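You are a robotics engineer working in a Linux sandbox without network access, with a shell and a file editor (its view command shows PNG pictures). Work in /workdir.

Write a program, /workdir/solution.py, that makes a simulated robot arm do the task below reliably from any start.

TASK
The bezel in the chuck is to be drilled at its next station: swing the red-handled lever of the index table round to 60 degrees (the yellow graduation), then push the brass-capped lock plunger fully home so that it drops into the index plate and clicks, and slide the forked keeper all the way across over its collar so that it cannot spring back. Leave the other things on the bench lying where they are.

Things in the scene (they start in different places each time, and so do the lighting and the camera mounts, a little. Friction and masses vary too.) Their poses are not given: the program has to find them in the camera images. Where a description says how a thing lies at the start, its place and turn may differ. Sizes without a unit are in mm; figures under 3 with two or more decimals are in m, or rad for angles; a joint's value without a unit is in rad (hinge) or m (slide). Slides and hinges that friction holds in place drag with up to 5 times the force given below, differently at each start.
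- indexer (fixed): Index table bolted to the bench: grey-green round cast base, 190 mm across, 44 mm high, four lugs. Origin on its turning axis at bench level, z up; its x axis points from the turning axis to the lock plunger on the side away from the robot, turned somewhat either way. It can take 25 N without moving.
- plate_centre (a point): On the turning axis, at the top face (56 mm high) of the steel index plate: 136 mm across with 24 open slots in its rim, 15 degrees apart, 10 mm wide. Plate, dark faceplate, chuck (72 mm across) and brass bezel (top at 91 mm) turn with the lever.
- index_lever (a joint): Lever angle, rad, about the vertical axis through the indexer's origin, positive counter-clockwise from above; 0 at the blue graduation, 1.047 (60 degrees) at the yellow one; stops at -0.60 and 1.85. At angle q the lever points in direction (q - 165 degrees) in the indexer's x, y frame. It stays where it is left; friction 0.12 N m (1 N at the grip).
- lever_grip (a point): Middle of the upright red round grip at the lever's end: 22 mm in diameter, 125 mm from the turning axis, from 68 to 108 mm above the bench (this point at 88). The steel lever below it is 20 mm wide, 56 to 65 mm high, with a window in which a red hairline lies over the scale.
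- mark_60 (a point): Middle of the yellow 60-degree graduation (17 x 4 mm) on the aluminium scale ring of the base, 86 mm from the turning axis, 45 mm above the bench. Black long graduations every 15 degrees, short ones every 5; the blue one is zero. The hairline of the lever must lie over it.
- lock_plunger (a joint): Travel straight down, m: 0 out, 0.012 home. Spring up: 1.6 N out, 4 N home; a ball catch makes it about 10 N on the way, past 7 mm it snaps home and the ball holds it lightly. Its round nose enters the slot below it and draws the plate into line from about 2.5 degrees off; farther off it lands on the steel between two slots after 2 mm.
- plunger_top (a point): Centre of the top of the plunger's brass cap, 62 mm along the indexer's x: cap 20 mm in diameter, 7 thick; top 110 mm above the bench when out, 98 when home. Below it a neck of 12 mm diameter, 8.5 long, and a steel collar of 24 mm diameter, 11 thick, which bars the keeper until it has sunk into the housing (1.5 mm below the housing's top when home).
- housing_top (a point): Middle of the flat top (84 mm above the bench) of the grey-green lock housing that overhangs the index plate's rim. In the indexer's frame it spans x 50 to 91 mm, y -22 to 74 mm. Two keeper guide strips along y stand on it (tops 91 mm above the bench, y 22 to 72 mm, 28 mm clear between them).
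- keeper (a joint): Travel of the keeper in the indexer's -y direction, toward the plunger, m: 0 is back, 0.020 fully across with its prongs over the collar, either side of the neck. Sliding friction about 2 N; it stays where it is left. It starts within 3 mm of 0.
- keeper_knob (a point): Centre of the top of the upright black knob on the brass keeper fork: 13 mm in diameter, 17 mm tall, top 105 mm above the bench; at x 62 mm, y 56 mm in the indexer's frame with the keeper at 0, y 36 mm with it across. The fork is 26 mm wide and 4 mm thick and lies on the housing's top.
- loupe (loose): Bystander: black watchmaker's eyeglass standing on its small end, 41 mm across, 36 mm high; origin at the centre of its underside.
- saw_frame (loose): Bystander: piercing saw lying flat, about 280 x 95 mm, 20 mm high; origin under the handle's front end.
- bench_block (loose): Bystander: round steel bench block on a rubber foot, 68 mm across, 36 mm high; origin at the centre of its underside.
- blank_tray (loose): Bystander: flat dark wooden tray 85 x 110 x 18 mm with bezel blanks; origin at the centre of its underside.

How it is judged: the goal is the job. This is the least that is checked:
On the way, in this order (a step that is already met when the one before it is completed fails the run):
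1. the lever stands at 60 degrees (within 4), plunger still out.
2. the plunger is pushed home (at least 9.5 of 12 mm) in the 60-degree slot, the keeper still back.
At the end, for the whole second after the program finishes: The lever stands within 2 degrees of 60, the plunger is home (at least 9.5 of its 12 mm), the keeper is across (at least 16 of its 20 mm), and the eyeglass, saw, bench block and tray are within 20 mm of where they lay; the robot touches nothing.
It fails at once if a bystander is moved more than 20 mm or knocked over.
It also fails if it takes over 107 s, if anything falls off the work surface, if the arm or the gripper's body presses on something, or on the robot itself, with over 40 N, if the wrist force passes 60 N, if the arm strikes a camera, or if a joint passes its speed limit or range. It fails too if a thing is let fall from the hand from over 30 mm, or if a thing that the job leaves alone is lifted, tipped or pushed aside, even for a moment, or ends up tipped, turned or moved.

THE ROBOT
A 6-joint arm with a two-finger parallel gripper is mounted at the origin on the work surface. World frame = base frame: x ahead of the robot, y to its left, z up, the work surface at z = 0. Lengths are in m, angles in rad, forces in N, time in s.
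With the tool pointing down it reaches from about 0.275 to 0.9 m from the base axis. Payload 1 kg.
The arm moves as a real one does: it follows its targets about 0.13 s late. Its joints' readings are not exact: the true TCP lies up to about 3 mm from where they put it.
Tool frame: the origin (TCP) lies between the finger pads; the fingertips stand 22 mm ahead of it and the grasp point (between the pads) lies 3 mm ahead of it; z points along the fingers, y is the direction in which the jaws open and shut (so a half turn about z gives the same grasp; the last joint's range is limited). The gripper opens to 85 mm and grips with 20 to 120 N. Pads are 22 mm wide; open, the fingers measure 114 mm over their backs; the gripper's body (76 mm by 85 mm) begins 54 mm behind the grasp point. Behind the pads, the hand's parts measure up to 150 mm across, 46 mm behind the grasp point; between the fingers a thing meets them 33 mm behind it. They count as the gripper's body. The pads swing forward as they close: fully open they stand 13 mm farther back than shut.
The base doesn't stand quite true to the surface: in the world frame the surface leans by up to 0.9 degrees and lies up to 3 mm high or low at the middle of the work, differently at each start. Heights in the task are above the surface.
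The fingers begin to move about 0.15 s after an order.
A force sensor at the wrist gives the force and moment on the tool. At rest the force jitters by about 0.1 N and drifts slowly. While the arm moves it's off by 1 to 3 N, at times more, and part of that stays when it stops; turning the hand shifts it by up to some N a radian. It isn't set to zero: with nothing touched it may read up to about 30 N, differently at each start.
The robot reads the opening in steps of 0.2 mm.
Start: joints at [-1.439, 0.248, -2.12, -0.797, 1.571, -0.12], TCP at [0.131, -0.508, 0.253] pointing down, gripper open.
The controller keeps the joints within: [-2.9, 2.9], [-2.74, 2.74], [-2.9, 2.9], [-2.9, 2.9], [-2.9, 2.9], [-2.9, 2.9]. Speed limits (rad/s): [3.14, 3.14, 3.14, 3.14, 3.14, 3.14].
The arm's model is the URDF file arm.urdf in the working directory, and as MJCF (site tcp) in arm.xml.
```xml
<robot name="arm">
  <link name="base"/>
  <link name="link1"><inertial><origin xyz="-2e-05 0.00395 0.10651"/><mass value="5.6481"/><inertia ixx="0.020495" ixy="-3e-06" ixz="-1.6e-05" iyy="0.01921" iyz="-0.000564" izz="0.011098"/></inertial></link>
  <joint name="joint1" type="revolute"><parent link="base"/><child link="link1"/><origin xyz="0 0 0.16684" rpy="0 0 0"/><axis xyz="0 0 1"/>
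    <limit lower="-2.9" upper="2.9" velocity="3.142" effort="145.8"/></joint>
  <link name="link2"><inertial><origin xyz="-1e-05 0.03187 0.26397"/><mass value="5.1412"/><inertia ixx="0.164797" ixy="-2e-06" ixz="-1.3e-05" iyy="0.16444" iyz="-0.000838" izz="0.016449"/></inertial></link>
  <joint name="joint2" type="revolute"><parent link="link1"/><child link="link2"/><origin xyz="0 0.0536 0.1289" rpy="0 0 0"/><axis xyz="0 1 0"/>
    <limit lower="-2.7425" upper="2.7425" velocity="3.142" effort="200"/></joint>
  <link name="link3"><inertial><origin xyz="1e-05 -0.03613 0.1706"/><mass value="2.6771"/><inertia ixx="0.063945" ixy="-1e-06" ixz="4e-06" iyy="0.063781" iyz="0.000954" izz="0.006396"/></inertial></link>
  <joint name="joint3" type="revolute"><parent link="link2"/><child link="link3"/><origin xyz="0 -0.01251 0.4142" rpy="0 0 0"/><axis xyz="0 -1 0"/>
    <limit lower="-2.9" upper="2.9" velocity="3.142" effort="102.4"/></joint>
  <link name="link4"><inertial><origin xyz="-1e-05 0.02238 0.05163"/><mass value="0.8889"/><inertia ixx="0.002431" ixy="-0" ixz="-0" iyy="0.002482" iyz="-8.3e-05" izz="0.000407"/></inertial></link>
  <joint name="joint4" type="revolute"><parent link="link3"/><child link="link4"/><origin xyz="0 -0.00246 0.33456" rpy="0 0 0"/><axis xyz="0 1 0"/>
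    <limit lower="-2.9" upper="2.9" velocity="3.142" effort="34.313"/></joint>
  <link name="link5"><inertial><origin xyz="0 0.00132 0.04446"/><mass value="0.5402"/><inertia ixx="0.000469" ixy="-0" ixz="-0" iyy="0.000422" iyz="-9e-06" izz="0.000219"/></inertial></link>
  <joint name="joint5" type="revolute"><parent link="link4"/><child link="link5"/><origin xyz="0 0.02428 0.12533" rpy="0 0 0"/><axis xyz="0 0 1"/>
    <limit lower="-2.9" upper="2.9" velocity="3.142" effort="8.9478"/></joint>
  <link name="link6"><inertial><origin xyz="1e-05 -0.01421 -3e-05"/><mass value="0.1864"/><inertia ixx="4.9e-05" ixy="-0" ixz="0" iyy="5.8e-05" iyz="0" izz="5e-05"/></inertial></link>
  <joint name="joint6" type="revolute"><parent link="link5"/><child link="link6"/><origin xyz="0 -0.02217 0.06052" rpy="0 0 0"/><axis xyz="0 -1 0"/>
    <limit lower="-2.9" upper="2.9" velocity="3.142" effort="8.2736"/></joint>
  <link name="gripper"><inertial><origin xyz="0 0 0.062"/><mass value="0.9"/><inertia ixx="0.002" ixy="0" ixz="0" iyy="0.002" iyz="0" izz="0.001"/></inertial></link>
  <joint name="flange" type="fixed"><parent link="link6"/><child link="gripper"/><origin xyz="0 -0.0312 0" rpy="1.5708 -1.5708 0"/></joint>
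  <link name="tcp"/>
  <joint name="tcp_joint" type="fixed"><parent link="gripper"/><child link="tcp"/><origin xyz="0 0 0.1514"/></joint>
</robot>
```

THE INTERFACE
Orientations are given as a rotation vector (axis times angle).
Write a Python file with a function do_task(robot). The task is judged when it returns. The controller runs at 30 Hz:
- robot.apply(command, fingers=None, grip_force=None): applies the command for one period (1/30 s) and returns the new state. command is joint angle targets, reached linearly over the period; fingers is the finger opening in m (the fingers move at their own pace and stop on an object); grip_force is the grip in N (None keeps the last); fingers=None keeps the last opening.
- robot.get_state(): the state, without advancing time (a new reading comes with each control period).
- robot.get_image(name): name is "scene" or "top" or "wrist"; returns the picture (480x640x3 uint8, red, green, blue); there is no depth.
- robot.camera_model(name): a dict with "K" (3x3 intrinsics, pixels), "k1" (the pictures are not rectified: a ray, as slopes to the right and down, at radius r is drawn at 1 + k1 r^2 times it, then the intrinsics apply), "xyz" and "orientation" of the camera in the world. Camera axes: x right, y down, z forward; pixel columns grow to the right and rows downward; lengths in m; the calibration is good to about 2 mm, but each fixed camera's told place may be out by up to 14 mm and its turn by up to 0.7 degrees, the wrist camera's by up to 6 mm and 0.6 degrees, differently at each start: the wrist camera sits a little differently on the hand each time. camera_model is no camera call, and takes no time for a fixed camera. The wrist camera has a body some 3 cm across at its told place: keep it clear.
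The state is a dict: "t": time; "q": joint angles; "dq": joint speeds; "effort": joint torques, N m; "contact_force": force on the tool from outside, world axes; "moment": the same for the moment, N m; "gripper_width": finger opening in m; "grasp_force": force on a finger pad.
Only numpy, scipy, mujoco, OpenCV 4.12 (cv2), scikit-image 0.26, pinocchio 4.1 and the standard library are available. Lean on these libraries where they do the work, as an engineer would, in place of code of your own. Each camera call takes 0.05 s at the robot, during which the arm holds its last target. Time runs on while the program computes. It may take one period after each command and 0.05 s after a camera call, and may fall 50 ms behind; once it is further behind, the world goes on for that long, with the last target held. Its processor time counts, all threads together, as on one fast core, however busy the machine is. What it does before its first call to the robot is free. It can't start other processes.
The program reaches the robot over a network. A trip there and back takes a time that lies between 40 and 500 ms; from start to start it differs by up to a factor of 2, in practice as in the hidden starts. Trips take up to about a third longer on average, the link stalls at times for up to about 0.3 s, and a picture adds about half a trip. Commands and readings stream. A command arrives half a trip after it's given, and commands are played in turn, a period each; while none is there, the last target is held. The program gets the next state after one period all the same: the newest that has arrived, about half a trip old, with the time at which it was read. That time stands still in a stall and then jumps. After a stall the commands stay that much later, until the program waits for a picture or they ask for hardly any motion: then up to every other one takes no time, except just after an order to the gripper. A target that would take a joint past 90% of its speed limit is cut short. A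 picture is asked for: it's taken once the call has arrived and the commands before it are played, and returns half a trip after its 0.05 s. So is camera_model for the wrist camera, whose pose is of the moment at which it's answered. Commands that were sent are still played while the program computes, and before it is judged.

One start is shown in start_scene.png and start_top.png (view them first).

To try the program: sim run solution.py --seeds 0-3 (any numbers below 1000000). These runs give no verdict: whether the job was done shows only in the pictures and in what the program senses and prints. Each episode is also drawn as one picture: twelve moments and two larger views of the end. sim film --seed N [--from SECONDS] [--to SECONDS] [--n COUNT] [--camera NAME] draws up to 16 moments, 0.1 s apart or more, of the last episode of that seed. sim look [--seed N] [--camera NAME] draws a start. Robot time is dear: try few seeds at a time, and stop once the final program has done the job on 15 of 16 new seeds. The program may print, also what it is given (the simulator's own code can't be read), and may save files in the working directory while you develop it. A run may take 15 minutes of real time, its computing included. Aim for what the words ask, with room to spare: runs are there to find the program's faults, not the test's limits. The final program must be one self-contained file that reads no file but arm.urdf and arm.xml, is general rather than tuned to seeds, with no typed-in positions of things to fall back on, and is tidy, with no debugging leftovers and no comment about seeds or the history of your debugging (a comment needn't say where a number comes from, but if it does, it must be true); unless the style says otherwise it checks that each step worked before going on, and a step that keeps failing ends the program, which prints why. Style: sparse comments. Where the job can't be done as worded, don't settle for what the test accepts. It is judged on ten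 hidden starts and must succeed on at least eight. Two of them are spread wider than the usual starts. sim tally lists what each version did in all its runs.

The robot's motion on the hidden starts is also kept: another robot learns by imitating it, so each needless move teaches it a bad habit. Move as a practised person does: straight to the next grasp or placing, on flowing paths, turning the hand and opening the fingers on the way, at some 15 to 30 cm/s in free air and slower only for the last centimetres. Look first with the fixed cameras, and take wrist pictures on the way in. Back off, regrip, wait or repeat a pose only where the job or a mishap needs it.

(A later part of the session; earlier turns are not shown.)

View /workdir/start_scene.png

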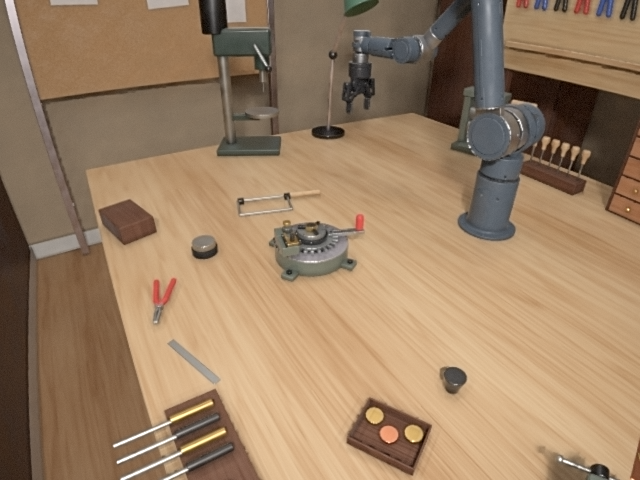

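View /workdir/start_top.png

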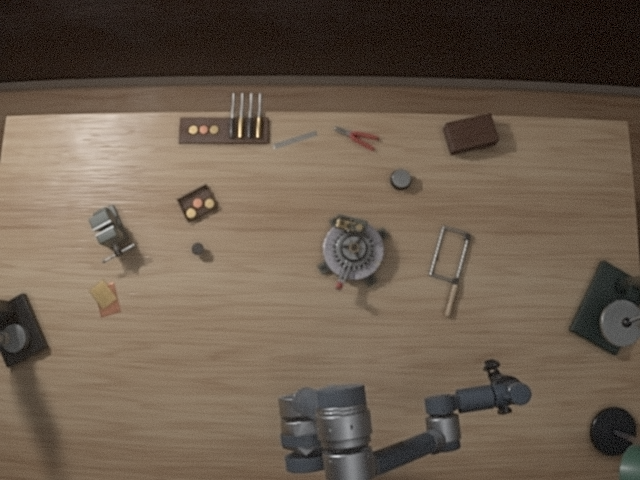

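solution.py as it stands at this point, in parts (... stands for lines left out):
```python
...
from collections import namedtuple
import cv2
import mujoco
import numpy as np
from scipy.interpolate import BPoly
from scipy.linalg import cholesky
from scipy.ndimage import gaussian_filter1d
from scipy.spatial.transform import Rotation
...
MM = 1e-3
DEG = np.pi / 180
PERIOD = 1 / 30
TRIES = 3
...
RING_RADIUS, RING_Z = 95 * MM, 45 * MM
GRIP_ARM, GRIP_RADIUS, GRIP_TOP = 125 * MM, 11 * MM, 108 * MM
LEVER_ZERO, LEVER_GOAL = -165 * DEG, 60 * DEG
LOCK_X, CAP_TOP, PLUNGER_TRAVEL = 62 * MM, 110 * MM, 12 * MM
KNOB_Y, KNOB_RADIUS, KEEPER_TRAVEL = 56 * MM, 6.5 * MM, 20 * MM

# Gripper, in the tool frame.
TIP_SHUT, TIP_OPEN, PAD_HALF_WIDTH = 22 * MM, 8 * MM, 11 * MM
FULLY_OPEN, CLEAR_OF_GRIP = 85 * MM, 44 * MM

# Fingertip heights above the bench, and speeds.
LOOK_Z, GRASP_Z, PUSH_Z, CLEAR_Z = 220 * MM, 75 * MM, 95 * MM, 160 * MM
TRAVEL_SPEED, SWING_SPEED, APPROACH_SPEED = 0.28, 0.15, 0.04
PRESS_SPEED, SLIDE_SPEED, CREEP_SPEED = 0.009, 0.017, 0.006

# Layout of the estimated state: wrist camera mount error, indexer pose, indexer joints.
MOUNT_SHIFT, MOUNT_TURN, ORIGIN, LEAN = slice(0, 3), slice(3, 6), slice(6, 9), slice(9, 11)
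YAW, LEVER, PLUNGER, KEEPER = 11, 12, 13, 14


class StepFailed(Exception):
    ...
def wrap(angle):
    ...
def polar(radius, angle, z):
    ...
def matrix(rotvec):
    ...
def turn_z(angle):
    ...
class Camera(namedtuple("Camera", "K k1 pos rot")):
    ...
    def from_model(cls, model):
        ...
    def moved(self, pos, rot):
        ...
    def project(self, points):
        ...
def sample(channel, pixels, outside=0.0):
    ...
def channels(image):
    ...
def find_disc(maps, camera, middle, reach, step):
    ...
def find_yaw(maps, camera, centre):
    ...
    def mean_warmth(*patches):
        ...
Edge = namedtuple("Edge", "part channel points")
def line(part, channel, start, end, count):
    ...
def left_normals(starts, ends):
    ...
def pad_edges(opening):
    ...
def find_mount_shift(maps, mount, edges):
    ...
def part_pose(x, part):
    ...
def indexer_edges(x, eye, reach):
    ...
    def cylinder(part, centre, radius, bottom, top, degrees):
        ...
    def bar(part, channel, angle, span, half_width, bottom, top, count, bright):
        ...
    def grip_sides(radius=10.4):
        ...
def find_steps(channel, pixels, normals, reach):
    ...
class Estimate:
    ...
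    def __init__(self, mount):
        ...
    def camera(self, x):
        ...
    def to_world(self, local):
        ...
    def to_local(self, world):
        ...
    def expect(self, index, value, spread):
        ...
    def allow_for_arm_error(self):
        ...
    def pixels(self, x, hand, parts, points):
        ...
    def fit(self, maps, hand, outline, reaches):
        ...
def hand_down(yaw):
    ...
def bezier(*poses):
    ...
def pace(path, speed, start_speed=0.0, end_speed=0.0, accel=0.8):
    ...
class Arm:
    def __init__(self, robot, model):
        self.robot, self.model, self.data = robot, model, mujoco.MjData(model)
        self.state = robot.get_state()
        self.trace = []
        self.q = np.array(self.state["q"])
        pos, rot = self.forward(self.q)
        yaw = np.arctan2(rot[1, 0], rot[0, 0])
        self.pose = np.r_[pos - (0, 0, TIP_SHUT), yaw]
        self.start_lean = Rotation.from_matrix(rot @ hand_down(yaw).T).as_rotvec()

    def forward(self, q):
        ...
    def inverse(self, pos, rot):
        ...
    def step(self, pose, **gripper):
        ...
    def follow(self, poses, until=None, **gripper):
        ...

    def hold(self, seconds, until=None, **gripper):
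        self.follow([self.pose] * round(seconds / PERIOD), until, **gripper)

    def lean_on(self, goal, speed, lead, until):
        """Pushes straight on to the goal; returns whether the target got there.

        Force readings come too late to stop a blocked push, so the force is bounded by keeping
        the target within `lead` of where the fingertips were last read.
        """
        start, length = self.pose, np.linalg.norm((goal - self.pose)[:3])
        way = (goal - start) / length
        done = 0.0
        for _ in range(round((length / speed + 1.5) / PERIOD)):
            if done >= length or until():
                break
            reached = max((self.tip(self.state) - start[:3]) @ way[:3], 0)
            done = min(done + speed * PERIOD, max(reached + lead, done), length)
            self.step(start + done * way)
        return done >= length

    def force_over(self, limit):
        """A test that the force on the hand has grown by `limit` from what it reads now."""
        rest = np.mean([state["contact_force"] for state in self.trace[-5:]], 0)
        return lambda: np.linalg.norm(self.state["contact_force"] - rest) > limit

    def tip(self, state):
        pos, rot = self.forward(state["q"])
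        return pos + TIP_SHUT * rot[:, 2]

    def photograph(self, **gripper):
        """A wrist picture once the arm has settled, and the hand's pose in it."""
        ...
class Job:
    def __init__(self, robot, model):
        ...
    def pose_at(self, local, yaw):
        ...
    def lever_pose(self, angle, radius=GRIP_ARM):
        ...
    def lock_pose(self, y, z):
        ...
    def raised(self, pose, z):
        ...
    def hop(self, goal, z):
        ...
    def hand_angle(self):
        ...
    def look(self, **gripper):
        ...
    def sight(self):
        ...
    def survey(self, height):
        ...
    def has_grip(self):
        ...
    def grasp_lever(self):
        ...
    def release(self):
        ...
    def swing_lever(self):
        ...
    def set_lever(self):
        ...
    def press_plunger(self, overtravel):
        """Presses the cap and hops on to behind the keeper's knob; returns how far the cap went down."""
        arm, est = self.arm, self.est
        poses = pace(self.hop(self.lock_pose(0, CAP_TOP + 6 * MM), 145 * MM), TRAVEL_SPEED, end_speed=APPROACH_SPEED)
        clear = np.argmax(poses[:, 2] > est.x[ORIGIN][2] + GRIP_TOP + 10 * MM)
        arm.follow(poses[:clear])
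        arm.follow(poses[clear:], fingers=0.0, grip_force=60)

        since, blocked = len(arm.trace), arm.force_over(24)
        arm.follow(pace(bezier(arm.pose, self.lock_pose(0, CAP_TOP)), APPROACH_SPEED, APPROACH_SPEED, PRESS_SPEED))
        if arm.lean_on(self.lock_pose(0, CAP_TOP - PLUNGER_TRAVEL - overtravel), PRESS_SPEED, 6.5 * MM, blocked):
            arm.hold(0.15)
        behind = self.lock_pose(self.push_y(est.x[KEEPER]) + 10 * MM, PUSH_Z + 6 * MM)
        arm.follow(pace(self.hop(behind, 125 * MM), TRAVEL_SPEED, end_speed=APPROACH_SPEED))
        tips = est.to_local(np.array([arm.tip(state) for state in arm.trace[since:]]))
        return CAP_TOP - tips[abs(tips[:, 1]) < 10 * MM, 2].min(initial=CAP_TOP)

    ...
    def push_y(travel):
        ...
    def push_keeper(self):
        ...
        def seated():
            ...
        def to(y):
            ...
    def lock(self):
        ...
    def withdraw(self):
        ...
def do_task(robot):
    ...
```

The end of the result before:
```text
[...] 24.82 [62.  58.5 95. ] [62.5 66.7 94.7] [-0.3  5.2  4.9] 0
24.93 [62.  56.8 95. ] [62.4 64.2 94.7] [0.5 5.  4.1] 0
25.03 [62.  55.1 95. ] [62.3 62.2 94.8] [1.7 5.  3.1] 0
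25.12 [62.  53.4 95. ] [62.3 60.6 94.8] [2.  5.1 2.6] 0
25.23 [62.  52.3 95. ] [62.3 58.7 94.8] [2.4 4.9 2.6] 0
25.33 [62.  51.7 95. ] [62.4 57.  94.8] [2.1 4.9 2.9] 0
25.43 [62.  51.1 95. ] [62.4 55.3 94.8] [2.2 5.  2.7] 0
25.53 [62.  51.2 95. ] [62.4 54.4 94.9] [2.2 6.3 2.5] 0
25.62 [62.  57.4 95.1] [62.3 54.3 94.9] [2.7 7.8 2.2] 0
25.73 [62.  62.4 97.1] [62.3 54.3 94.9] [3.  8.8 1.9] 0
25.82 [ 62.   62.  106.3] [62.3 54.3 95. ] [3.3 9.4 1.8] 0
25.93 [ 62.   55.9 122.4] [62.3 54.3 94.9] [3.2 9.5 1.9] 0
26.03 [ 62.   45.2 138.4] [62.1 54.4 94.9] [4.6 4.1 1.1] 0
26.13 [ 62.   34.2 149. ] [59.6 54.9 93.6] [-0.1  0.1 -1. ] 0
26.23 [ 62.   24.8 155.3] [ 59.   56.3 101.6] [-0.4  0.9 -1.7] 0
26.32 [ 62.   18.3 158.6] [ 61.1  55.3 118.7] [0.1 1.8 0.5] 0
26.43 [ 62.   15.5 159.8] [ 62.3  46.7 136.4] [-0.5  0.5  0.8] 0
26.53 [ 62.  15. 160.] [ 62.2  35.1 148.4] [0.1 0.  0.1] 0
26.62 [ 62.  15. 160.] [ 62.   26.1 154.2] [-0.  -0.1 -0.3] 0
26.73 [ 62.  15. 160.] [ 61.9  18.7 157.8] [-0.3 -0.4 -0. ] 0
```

```bash
cd /workdir; python - <<'E'
s=open('solution.py').read()
def rep(a,b):
    global s
    assert s.count(a)==1,a
    s=s.replace(a,b)
rep("CREEP_SPEED = 0.009, 0.017, 0.006","CREEP_SPEED, INCH_SPEED = 0.009, 0.017, 0.006, 0.0015")
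rep('''so the force is bounded by keeping
        the target within `lead` of where the fingertips were last read.''','''so the target only inches on
        while it is more than `lead` ahead of where the fingertips were last read.''')
rep('''        for _ in range(round((length / speed + 1.5) / PERIOD)):
            if done >= length or until():
                break
''','''        while done < length and not until():
''')
rep("done = min(done + speed * PERIOD, max(reached + lead, done), length)","done = min(done + np.clip(reached + lead - done, INCH_SPEED * PERIOD, speed * PERIOD), length)")
rep("arm.force_over(24)","arm.force_over(27)");rep("PRESS_SPEED, 6.5 * MM","PRESS_SPEED, 6 * MM")
open('solution.py','w').write(s)
E
cat solution.py dev/rec.py /tmp/f2 > dev/f2.py; mv data/run_* data/old; sim run dev/f2.py --seeds 26| grep -v '^ *[0-9]'; sed -n '/^class Job/,$p' solution.py; awk 'length>118' solution.py
```

```text
seed 26: ran (29.33 s)
  peaks (forces smoothed over 0.04 s; joint_speed as a share of its limit): {'wrist_N': 52.32, 'joint_speed': 0.35}
  printed:
    grasp_lever True
    press_plunger 0.0022589190229716227
    Lock, try 1: the plunger stops after 2.3 mm
    grasp_lever True
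    press_plunger 0.012176798741199979
    push_keeper True
    Done: lever set at 60.0 degrees, plunger home, keeper at 19.6 mm
    log data/run_1799218542682629409.pkl
seed 26 drawn, picture: /workdir/pics/film_17_26.png
class Job:
    def __init__(self, robot, model):
        self.robot = robot
        self.arm = Arm(robot, model)
        self.mount = self.sighting = self.est = None
        self.holding = False

    def pose_at(self, local, yaw):
        """Hand pose at a place and turn given in the indexer's frame, kept within the last joint's range."""
        pos = self.est.to_world(local)
        bearing = np.arctan2(pos[1], pos[0])
        return np.r_[pos, bearing + np.clip(self.est.x[YAW] + yaw - bearing, -2.65, 2.65)]

    def lever_pose(self, angle, radius=GRIP_ARM):
        return self.pose_at(polar(radius, LEVER_ZERO + angle, GRASP_Z), LEVER_ZERO + angle + np.pi)

    def lock_pose(self, y, z):
        return self.pose_at((LOCK_X, y, z), 90 * DEG)

    def raised(self, pose, z):
        return np.r_[pose[:2], max(pose[2], self.est.x[ORIGIN][2] + z), pose[3]]

    def hop(self, goal, z):
        """Path that leaves upward, crosses at about height z and comes straight down on the goal."""
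        start, over = self.raised(self.arm.pose, z), self.raised(goal, z)
        return bezier(self.arm.pose, start, start, over, over, goal)

    def hand_angle(self):
        x, y, _ = self.est.to_local(self.arm.tip(self.arm.state))
        return wrap(np.arctan2(y, x) - LEVER_ZERO)

    def look(self, **gripper):
        maps, hand = self.arm.photograph(**gripper)
        self.est.allow_for_arm_error()
        if self.holding:
            self.est.expect(LEVER, self.hand_angle(), 2 * DEG)
        return self.est.fit(maps, hand, indexer_edges, (8, 5, 3, 2))

    def sight(self):
        robot = self.robot
        wrist = Camera.from_model(robot.camera_model("wrist"))
        pos, rot = self.arm.forward(robot.get_state()["q"])
        self.mount = wrist.moved(-rot.T @ pos, rot.T)
        top = Camera.from_model(robot.camera_model("top"))
        for _ in range(TRIES):
            self.sighting = find_disc(channels(robot.get_image("top")), top, (0.5, 0), 0.55, 3 * MM)
            if self.sighting:
                return
        raise StepFailed("the top camera does not show the index table")

    def survey(self, height):
        """Fits fingers and table from above, on the way in to the lever; returns whether they match."""
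        arm = self.arm
        centre, bearing = self.sighting
        view = np.r_[centre + polar(40 * MM, bearing, height), wrap(bearing + np.pi)]
        arm.follow(pace(bezier(arm.pose, view), TRAVEL_SPEED), fingers=FULLY_OPEN)
        maps, hand = arm.photograph()

        est = self.est = Estimate(self.mount)
        pads = pad_edges(arm.state["gripper_width"])
        est.x[MOUNT_SHIFT] = find_mount_shift(maps, self.mount, pads)
        pads_match = est.fit(maps, hand, lambda *_: pads, (4, 3, 2))["hand"]

        camera = est.camera(est.x).moved(*hand)
        centre, bearing = self.sighting = find_disc(maps, camera, centre, 0.18, 2 * MM) or self.sighting
        est.x[ORIGIN], est.x[YAW] = centre, find_yaw(maps, camera, centre)
        est.x[LEVER] = wrap(bearing - est.x[YAW] - LEVER_ZERO)
        match = est.fit(maps, hand, indexer_edges, (8, 8, 5, 3, 2))
        return pads_match > 0.6 and match["base"] > 0.5 and match["lever"] > 0.2 and match["keeper"] > 0.3

    def has_grip(self):
        return abs(self.arm.state["gripper_width"] - 2 * GRIP_RADIUS) < 3 * MM

    def grasp_lever(self):
        arm = self.arm
        grasp = self.lever_pose(self.est.x[LEVER])
        path = bezier(arm.pose, self.raised(grasp, CLEAR_Z + 30 * MM), self.raised(grasp, CLEAR_Z), grasp)
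        arm.follow(pace(path, TRAVEL_SPEED), fingers=CLEAR_OF_GRIP)
        self.holding = True
        self.look(fingers=0.0, grip_force=20)
        arm.hold(1.0, until=lambda: arm.state["gripper_width"] < 2 * GRIP_RADIUS + 1 * MM)
        return self.has_grip()

    def release(self):
        self.arm.hold(0.3, fingers=CLEAR_OF_GRIP)
        self.holding = False

    def swing_lever(self):
        """Carries the grip round until the picture shows the lever on the mark; returns whether it does."""
        arm, est = self.arm, self.est
        turn = LEVER_GOAL - self.hand_angle()
        turn += np.sign(turn) * 0.7 * DEG  # friction leaves the hand a little behind its target
        for _ in range(TRIES):
            x, y, _ = est.to_local(arm.pose[:3])
            angles = wrap(np.arctan2(y, x) - LEVER_ZERO) + np.linspace(0, turn, 200)
            path = np.array([self.lever_pose(angle, np.hypot(x, y)) for angle in angles])
            blocked = arm.force_over(25)
            arm.follow(pace(path + arm.pose - path[0], SWING_SPEED, accel=0.5), until=blocked)
            match = self.look()
            self.sighting = est.x[ORIGIN], est.x[YAW] + LEVER_ZERO + est.x[LEVER]
            turn = LEVER_GOAL - est.x[LEVER]
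            if not self.has_grip() or match["base"] < 0.2:
                return False
            if abs(turn) < 0.8 * DEG:
                return True
            if blocked():
                return False
        return False

    def set_lever(self):
        for attempt in range(TRIES):
            if not self.survey(LOOK_Z + attempt * 25 * MM):
                why = "the wrist picture does not match the fingers and the index table"
            elif not self.grasp_lever():
                why = "the fingers did not close on the lever's grip"
            elif not self.swing_lever():
                why = f"the lever is not confirmed on the mark (about {self.est.x[LEVER] / DEG:.1f} degrees)"
            else:
                self.release()
                return
            print(f"Lever, try {attempt + 1}: {why}")
            self.withdraw()
        raise StepFailed(why)

    def press_plunger(self, overtravel):
        """Presses the cap and hops on to behind the keeper's knob; returns how far the cap went down."""
        arm, est = self.arm, self.est
        poses = pace(self.hop(self.lock_pose(0, CAP_TOP + 6 * MM), 145 * MM), TRAVEL_SPEED, end_speed=APPROACH_SPEED)
        clear = np.argmax(poses[:, 2] > est.x[ORIGIN][2] + GRIP_TOP + 10 * MM)
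        arm.follow(poses[:clear])
        arm.follow(poses[clear:], fingers=0.0, grip_force=60)

        since, blocked = len(arm.trace), arm.force_over(27)
        arm.follow(pace(bezier(arm.pose, self.lock_pose(0, CAP_TOP)), APPROACH_SPEED, APPROACH_SPEED, PRESS_SPEED))
        if arm.lean_on(self.lock_pose(0, CAP_TOP - PLUNGER_TRAVEL - overtravel), PRESS_SPEED, 6 * MM, blocked):
            arm.hold(0.15)
        behind = self.lock_pose(self.push_y(est.x[KEEPER]) + 10 * MM, PUSH_Z + 6 * MM)
        arm.follow(pace(self.hop(behind, 125 * MM), TRAVEL_SPEED, end_speed=APPROACH_SPEED))
        tips = est.to_local(np.array([arm.tip(state) for state in arm.trace[since:]]))
        return CAP_TOP - tips[abs(tips[:, 1]) < 10 * MM, 2].min(initial=CAP_TOP)

    @staticmethod
    def push_y(travel):
        return KNOB_Y - travel + KNOB_RADIUS + PAD_HALF_WIDTH

    def push_keeper(self):
        """Pushes the knob to its stop, withdraws and looks; returns whether the keeper is across."""
        arm, est = self.arm, self.est
        touch, across = self.push_y(est.x[KEEPER]), self.push_y(KEEPER_TRAVEL)
        since, stopped = len(arm.trace), arm.force_over(20)

        def seated():
            return stopped() or est.to_local(arm.tip(arm.state))[1] < across + 1 * MM

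        def to(y):
            return self.lock_pose(y, PUSH_Z)

        approach = bezier(arm.pose, to(touch + 10 * MM), to(touch + 1 * MM))
        arm.follow(pace(approach, APPROACH_SPEED, APPROACH_SPEED, SLIDE_SPEED))
        # The arm gives by some millimetres under the keeper's friction, so the target runs on past the stop.
        if arm.lean_on(to(across - 1 * MM), SLIDE_SPEED, 14 * MM, stopped):
            arm.lean_on(to(across - 9 * MM), CREEP_SPEED, 8 * MM, seated)

        back = est.to_local(arm.tip(arm.state))[1] + 10 * MM
        away = bezier(arm.pose, *[to(back)] * 3, self.lock_pose(back, 140 * MM), self.lock_pose(15 * MM, CLEAR_Z))
        arm.follow(pace(away, TRAVEL_SPEED))
        tips = est.to_local(np.array([arm.tip(state) for state in arm.trace[since:]]))
        travel = self.push_y(0) - tips[tips[:, 2] < PUSH_Z + 5 * MM, 1].min(initial=touch)
        est.expect(KEEPER, travel, 3 * MM)
        est.expect(PLUNGER, PLUNGER_TRAVEL if travel > KEEPER_TRAVEL / 2 else 0, 3 * MM)
        match = self.look()
        return match["keeper"] > 0.45 and est.x[KEEPER] > KEEPER_TRAVEL - 1.5 * MM

    def lock(self):
        for attempt in range(TRIES):
            depth = self.press_plunger((1 + attempt) * MM)
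            if depth > 8.5 * MM:
                if self.push_keeper():
                    return
                why = f"the keeper stops at {self.est.x[KEEPER] / MM:.1f} mm"
            else:
                why = f"the plunger stops after {depth / MM:.1f} mm"
            print(f"Lock, try {attempt + 1}: {why}")
            if depth < 4.5 * MM and attempt < TRIES - 1:  # the nose landed between two slots
                self.withdraw()
                self.set_lever()
        raise StepFailed(why)

    def withdraw(self):
        if self.holding:
            self.release()
        if self.est:
            self.arm.follow(pace(bezier(self.arm.pose, self.raised(self.arm.pose, CLEAR_Z)), SWING_SPEED))


def do_task(robot):
    job = Job(robot, mujoco.MjModel.from_xml_path("arm.xml"))
    try:
        job.sight()
        job.set_lever()
        job.lock()
    except StepFailed as why:
        print(f"Stopped: {why}")
        job.withdraw()
    else:
        print(f"Done: lever set at {job.est.x[LEVER] / DEG:.1f} degrees, plunger home, "
              f"keeper at {job.est.x[KEEPER] / MM:.1f} mm")
```

```bash
cd /workdir; python - <<'E'
s=open('solution.py').read()
def rep(a,b):
    global s
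    assert s.count(a)==1,a
    s=s.replace(a,b)
a=s.index("    def force_over(self");b=s.index("    def tip(self")
s=s[:a]+'''    def zero_force(self):
        self.rest_force = np.mean([state["contact_force"] for state in self.trace[-5:]], 0)

    def force_over(self, limit):
        return lambda: np.linalg.norm(self.state["contact_force"] - self.rest_force) > limit

'''+s[b:]
rep("        self.trace = []\n","        self.trace, self.rest_force = [], np.array(self.state[\"contact_force\"])\n")
rep("            blocked = arm.force_over(25)\n","")
rep("        turn = LEVER_GOAL - self.hand_angle()\n","        arm.zero_force()\n        blocked = arm.force_over(25)\n        turn = LEVER_GOAL - self.hand_angle()\n")
rep("        since, blocked = len(arm.trace)","        arm.zero_force()\n        since, blocked = len(arm.trace)")
rep("< across + 1 * MM","< across + 1.5 * MM")
rep("        travel = self.push_y(0) - tips[tips[:, 2] < PUSH_Z + 5 * MM, 1].min(initial=touch)\n",
"        at_knob = (tips[:, 2] < PUSH_Z + 5 * MM) & (tips[:, 1] > KNOB_Y - KEEPER_TRAVEL)\n        travel = self.push_y(0) - tips[at_knob, 1].min(initial=touch)\n")
rep("# Fingertip heights above the bench, and speeds.","# Fingertip heights above the bench, and speeds in m/s.")
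open('solution.py','w').write(s)
E
sim run solution.py --seeds 300-307
```

```text
seed 300: ran (20.12 s)
  peaks (forces smoothed over 0.04 s; joint_speed as a share of its limit): {'wrist_N': 14.6, 'joint_speed': 0.29}
  printed:
    Done: lever set at 60.2 degrees, plunger home, keeper at 19.6 mm
seed 301: ran (19.73 s)
  peaks (forces smoothed over 0.04 s; joint_speed as a share of its limit): {'wrist_N': 19.06, 'joint_speed': 0.35}
  printed:
    Done: lever set at 59.2 degrees, plunger home, keeper at 19.6 mm
seed 302: ran (19.89 s)
  peaks (forces smoothed over 0.04 s; joint_speed as a share of its limit): {'wrist_N': 13.7, 'joint_speed': 0.32}
  printed:
    Done: lever set at 60.4 degrees, plunger home, keeper at 19.6 mm
seed 303: ran (18.57 s)
  peaks (forces smoothed over 0.04 s; joint_speed as a share of its limit): {'wrist_N': 14.9, 'joint_speed': 0.3}
  printed:
    Done: lever set at 60.1 degrees, plunger home, keeper at 19.7 mm
seed 304: ran (20.93 s)
  peaks (forces smoothed over 0.04 s; joint_speed as a share of its limit): {'wrist_N': 16.64, 'joint_speed': 0.36}
  printed:
    Done: lever set at 60.0 degrees, plunger home, keeper at 19.7 mm
seed 305: ran (21.09 s)
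  peaks (forces smoothed over 0.04 s; joint_speed as a share of its limit): {'wrist_N': 17.01, 'joint_speed': 0.33}
  printed:
    Done: lever set at 60.0 degrees, plunger home, keeper at 19.8 mm
seed 306: ran (18.89 s)
  peaks (forces smoothed over 0.04 s; joint_speed as a share of its limit): {'wrist_N': 13.47, 'joint_speed': 0.26}
  printed:
    Done: lever set at 60.1 degrees, plunger home, keeper at 19.8 mm
seed 307: ran (20.95 s)
  peaks (forces smoothed over 0.04 s; joint_speed as a share of its limit): {'wrist_N': 13.84, 'joint_speed': 0.31}
  printed:
    Done: lever set at 59.9 degrees, plunger home, keeper at 19.7 mm
seed 300 drawn, picture: /workdir/pics/film_25_300.png
seed 301 drawn, picture: /workdir/pics/film_25_301.png
seed 302 drawn, picture: /workdir/pics/film_25_302.png
seed 303 drawn, picture: /workdir/pics/film_25_303.png
seed 304 drawn, picture: /workdir/pics/film_25_304.png
seed 305 drawn, picture: /workdir/pics/film_25_305.png
seed 306 drawn, picture: /workdir/pics/film_25_306.png
seed 307 drawn, picture: /workdir/pics/film_25_307.png
8 run
```

View /workdir/pics/film_25_301.png

```bash
cd /workdir; sim run solution.py --seeds 308-315 | grep -v drawn; python -c "
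import cv2,glob,numpy as np
I=[cv2.imread(glob.glob(f'pics/film_*_{s}.png')[0])[760:1060,30:380] for s in range(300,316)]
cv2.imwrite('pics/ends.png',cv2.resize(np.vstack([np.hstack(I[i:i+4]) for i in (0,4,8,12)]),None,fx=1.4,fy=1.4,interpolation=cv2.INTER_CUBIC))"; sim tally solution.py
```

View /workdir/pics/ends.png

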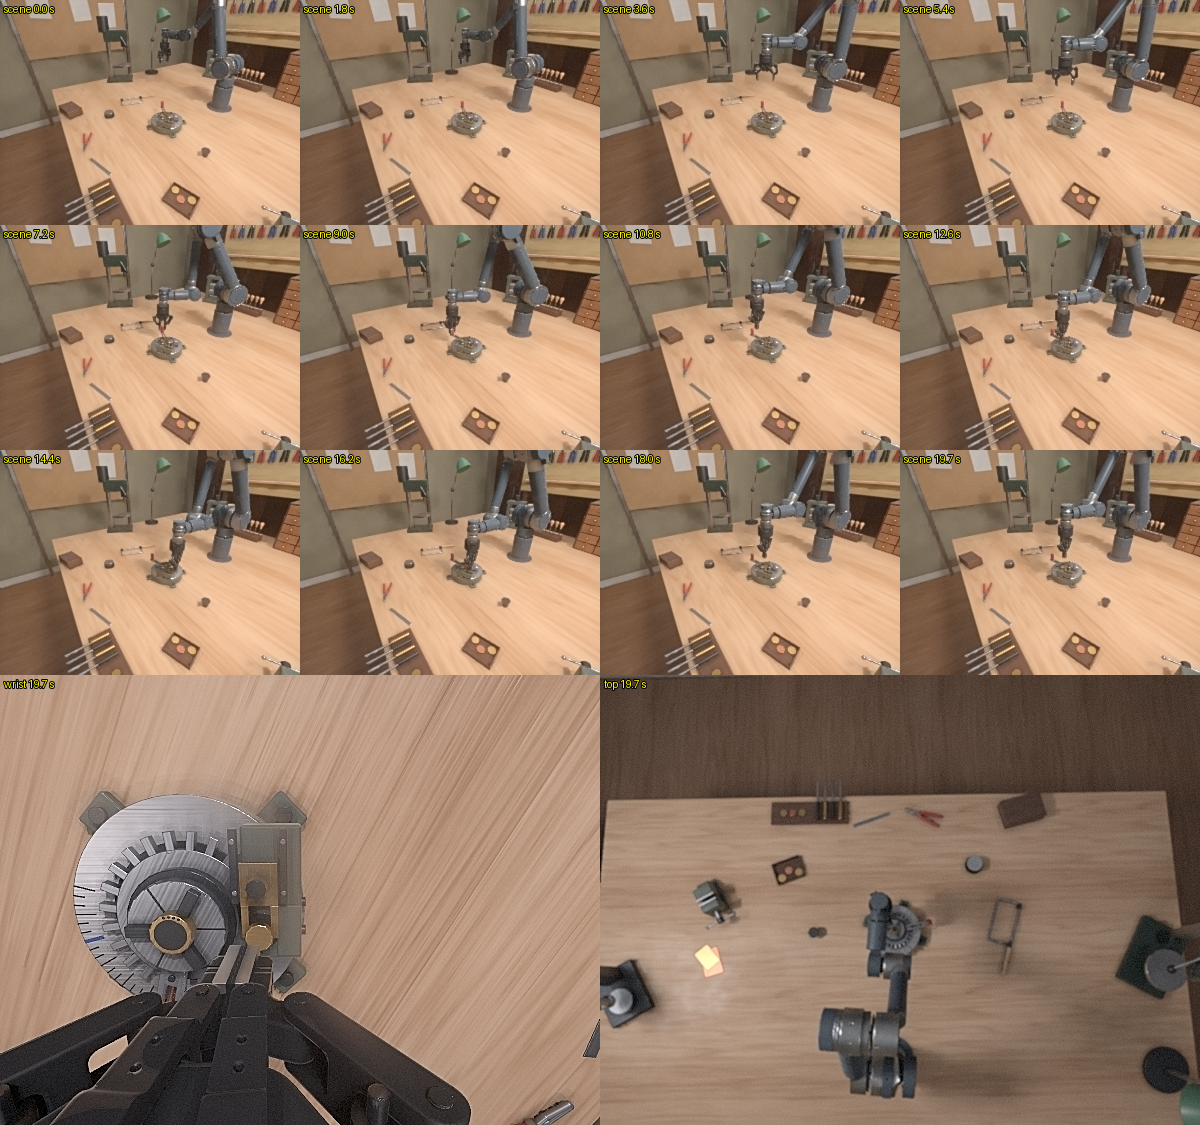

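```text
seed 308: ran (21.86 s)
  peaks (forces smoothed over 0.04 s; joint_speed as a share of its limit): {'wrist_N': 16.97, 'joint_speed': 0.33}
  printed:
    Done: lever set at 60.0 degrees, plunger home, keeper at 19.8 mm
seed 309: ran (18.75 s, 0.05 s of it while the program computed)
  peaks (forces smoothed over 0.04 s; joint_speed as a share of its limit): {'wrist_N': 15.37, 'joint_speed': 0.32}
  printed:
    Done: lever set at 60.3 degrees, plunger home, keeper at 19.5 mm
seed 310: ran (20.29 s)
  peaks (forces smoothed over 0.04 s; joint_speed as a share of its limit): {'wrist_N': 15.27, 'joint_speed': 0.36}
  printed:
    Done: lever set at 59.2 degrees, plunger home, keeper at 19.6 mm
seed 311: ran (20.44 s)
  peaks (forces smoothed over 0.04 s; joint_speed as a share of its limit): {'wrist_N': 14.71, 'joint_speed': 0.31}
  printed:
    Done: lever set at 60.0 degrees, plunger home, keeper at 19.8 mm
seed 312: ran (18.43 s)
  peaks (forces smoothed over 0.04 s; joint_speed as a share of its limit): {'wrist_N': 13.87, 'joint_speed': 0.37}
  printed:
    Done: lever set at 59.7 degrees, plunger home, keeper at 19.9 mm
seed 313: ran (20.42 s, 0.05 s of it while the program computed)
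  peaks (forces smoothed over 0.04 s; joint_speed as a share of its limit): {'wrist_N': 13.58, 'joint_speed': 0.31}
  printed:
    Done: lever set at 60.0 degrees, plunger home, keeper at 19.6 mm
seed 314: ran (18.89 s, 0.05 s of it while the program computed)
  peaks (forces smoothed over 0.04 s; joint_speed as a share of its limit): {'wrist_N': 14.62, 'joint_speed': 0.33}
  printed:
    Done: lever set at 60.1 degrees, plunger home, keeper at 19.8 mm
seed 315: ran (19.25 s)
  peaks (forces smoothed over 0.04 s; joint_speed as a share of its limit): {'wrist_N': 16.5, 'joint_speed': 0.3}
  printed:
    Done: lever set at 60.0 degrees, plunger home, keeper at 19.6 mm
8 run
version 1, dev/p0.py: 2 runs, on seeds 0-1; peak wrist force 1 N, highest fall 0 mm, largest shift of a thing to be left alone 0 mm
version 2, dev/p1.py: 2 runs, on seeds 2-3; peak wrist force 1 N, highest fall 0 mm, largest shift of a thing to be left alone 0 mm
version 3, dev/p2.py: 2 runs, on seeds 2-3; peak wrist force 22 N, highest fall 0 mm, largest shift of a thing to be left alone 0 mm
version 4, dev/p3.py: 2 runs, on seeds 8-9; peak wrist force 16 N, highest fall 0 mm, largest shift of a thing to be left alone 0 mm
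version 5, dev/p3.py: 4 runs, on seeds 20-23; peak wrist force 18 N, highest fall 0 mm, largest shift of a thing to be left alone 0 mm
version 6, dev/f1.py: 1 runs, on seeds 24; peak wrist force 16 N, highest fall 0 mm, largest shift of a thing to be left alone 0 mm
version 7, dev/f2.py: 1 runs, on seeds 25; peak wrist force 60 N, highest fall 0 mm, largest shift of a thing to be left alone 0 mm
version 8, dev/f2.py: 1 runs, on seeds 25; peak wrist force 46 N, highest fall 0 mm, largest shift of a thing to be left alone 0 mm
version 9, dev/f3.py: 1 runs, on seeds 2; peak wrist force 39 N, highest fall 0 mm, largest shift of a thing to be left alone 0 mm
version 10, dev/f2.py: 1 runs, on seeds 26; peak wrist force 52 N, highest fall 0 mm, largest shift of a thing to be left alone 0 mm
version 11, solution.py as it stands: 16 runs, on seeds 300-315; peak wrist force 19 N, highest fall 0 mm, largest shift of a thing to be left alone 0 mm
```

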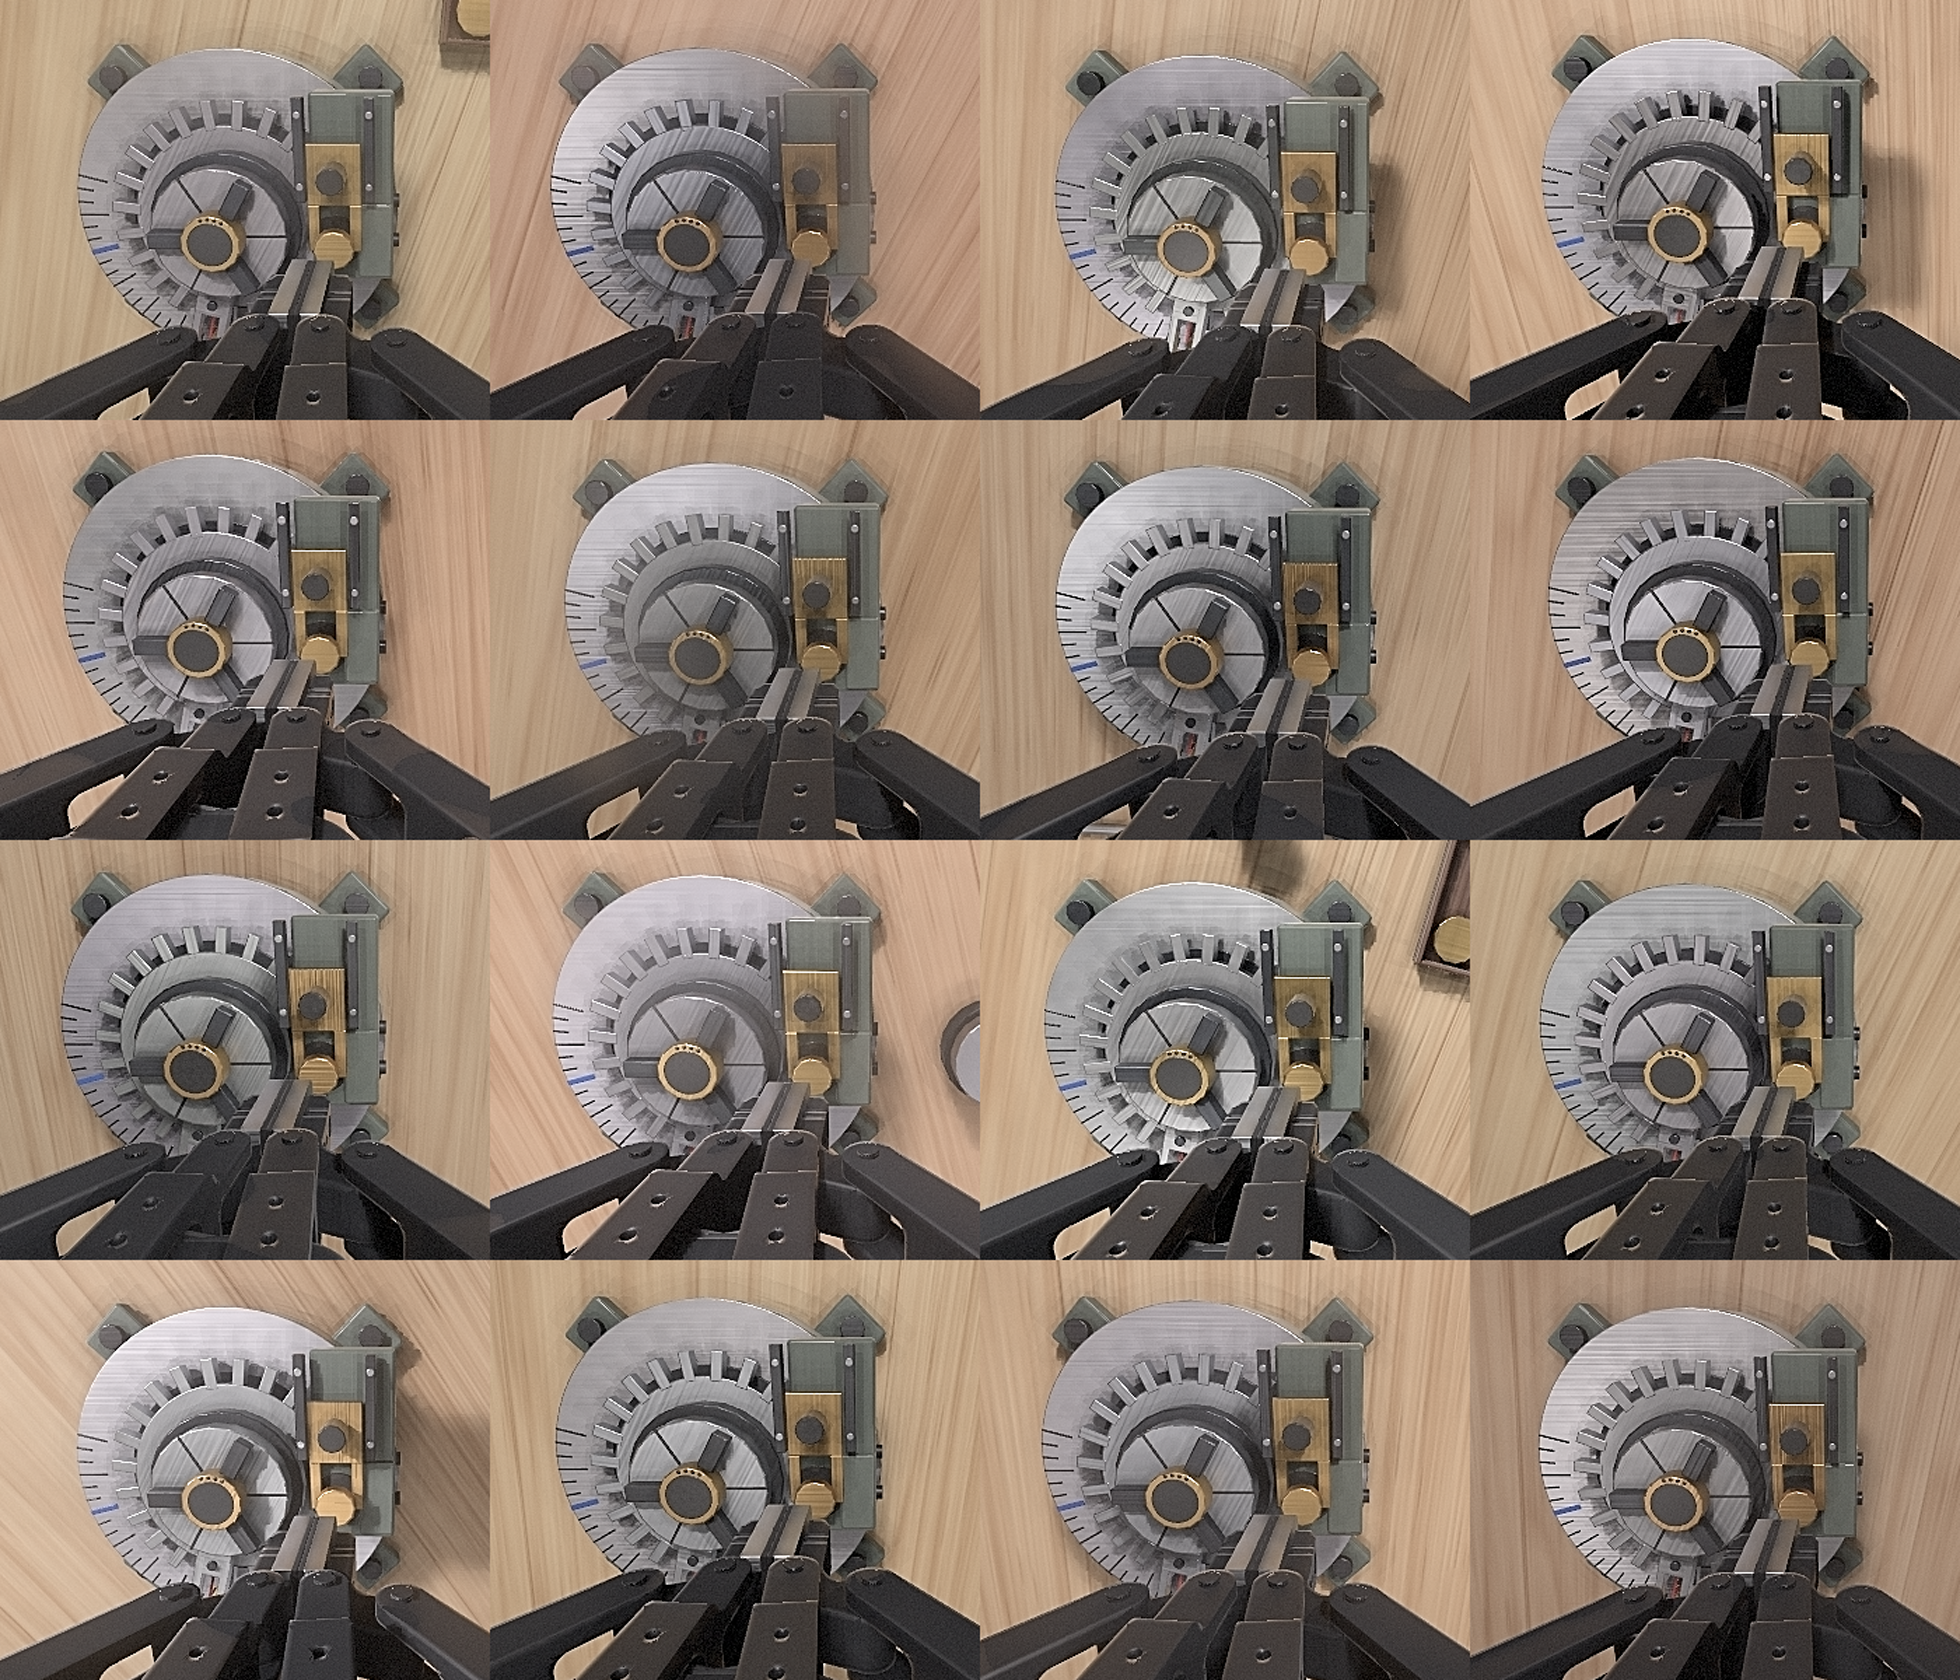

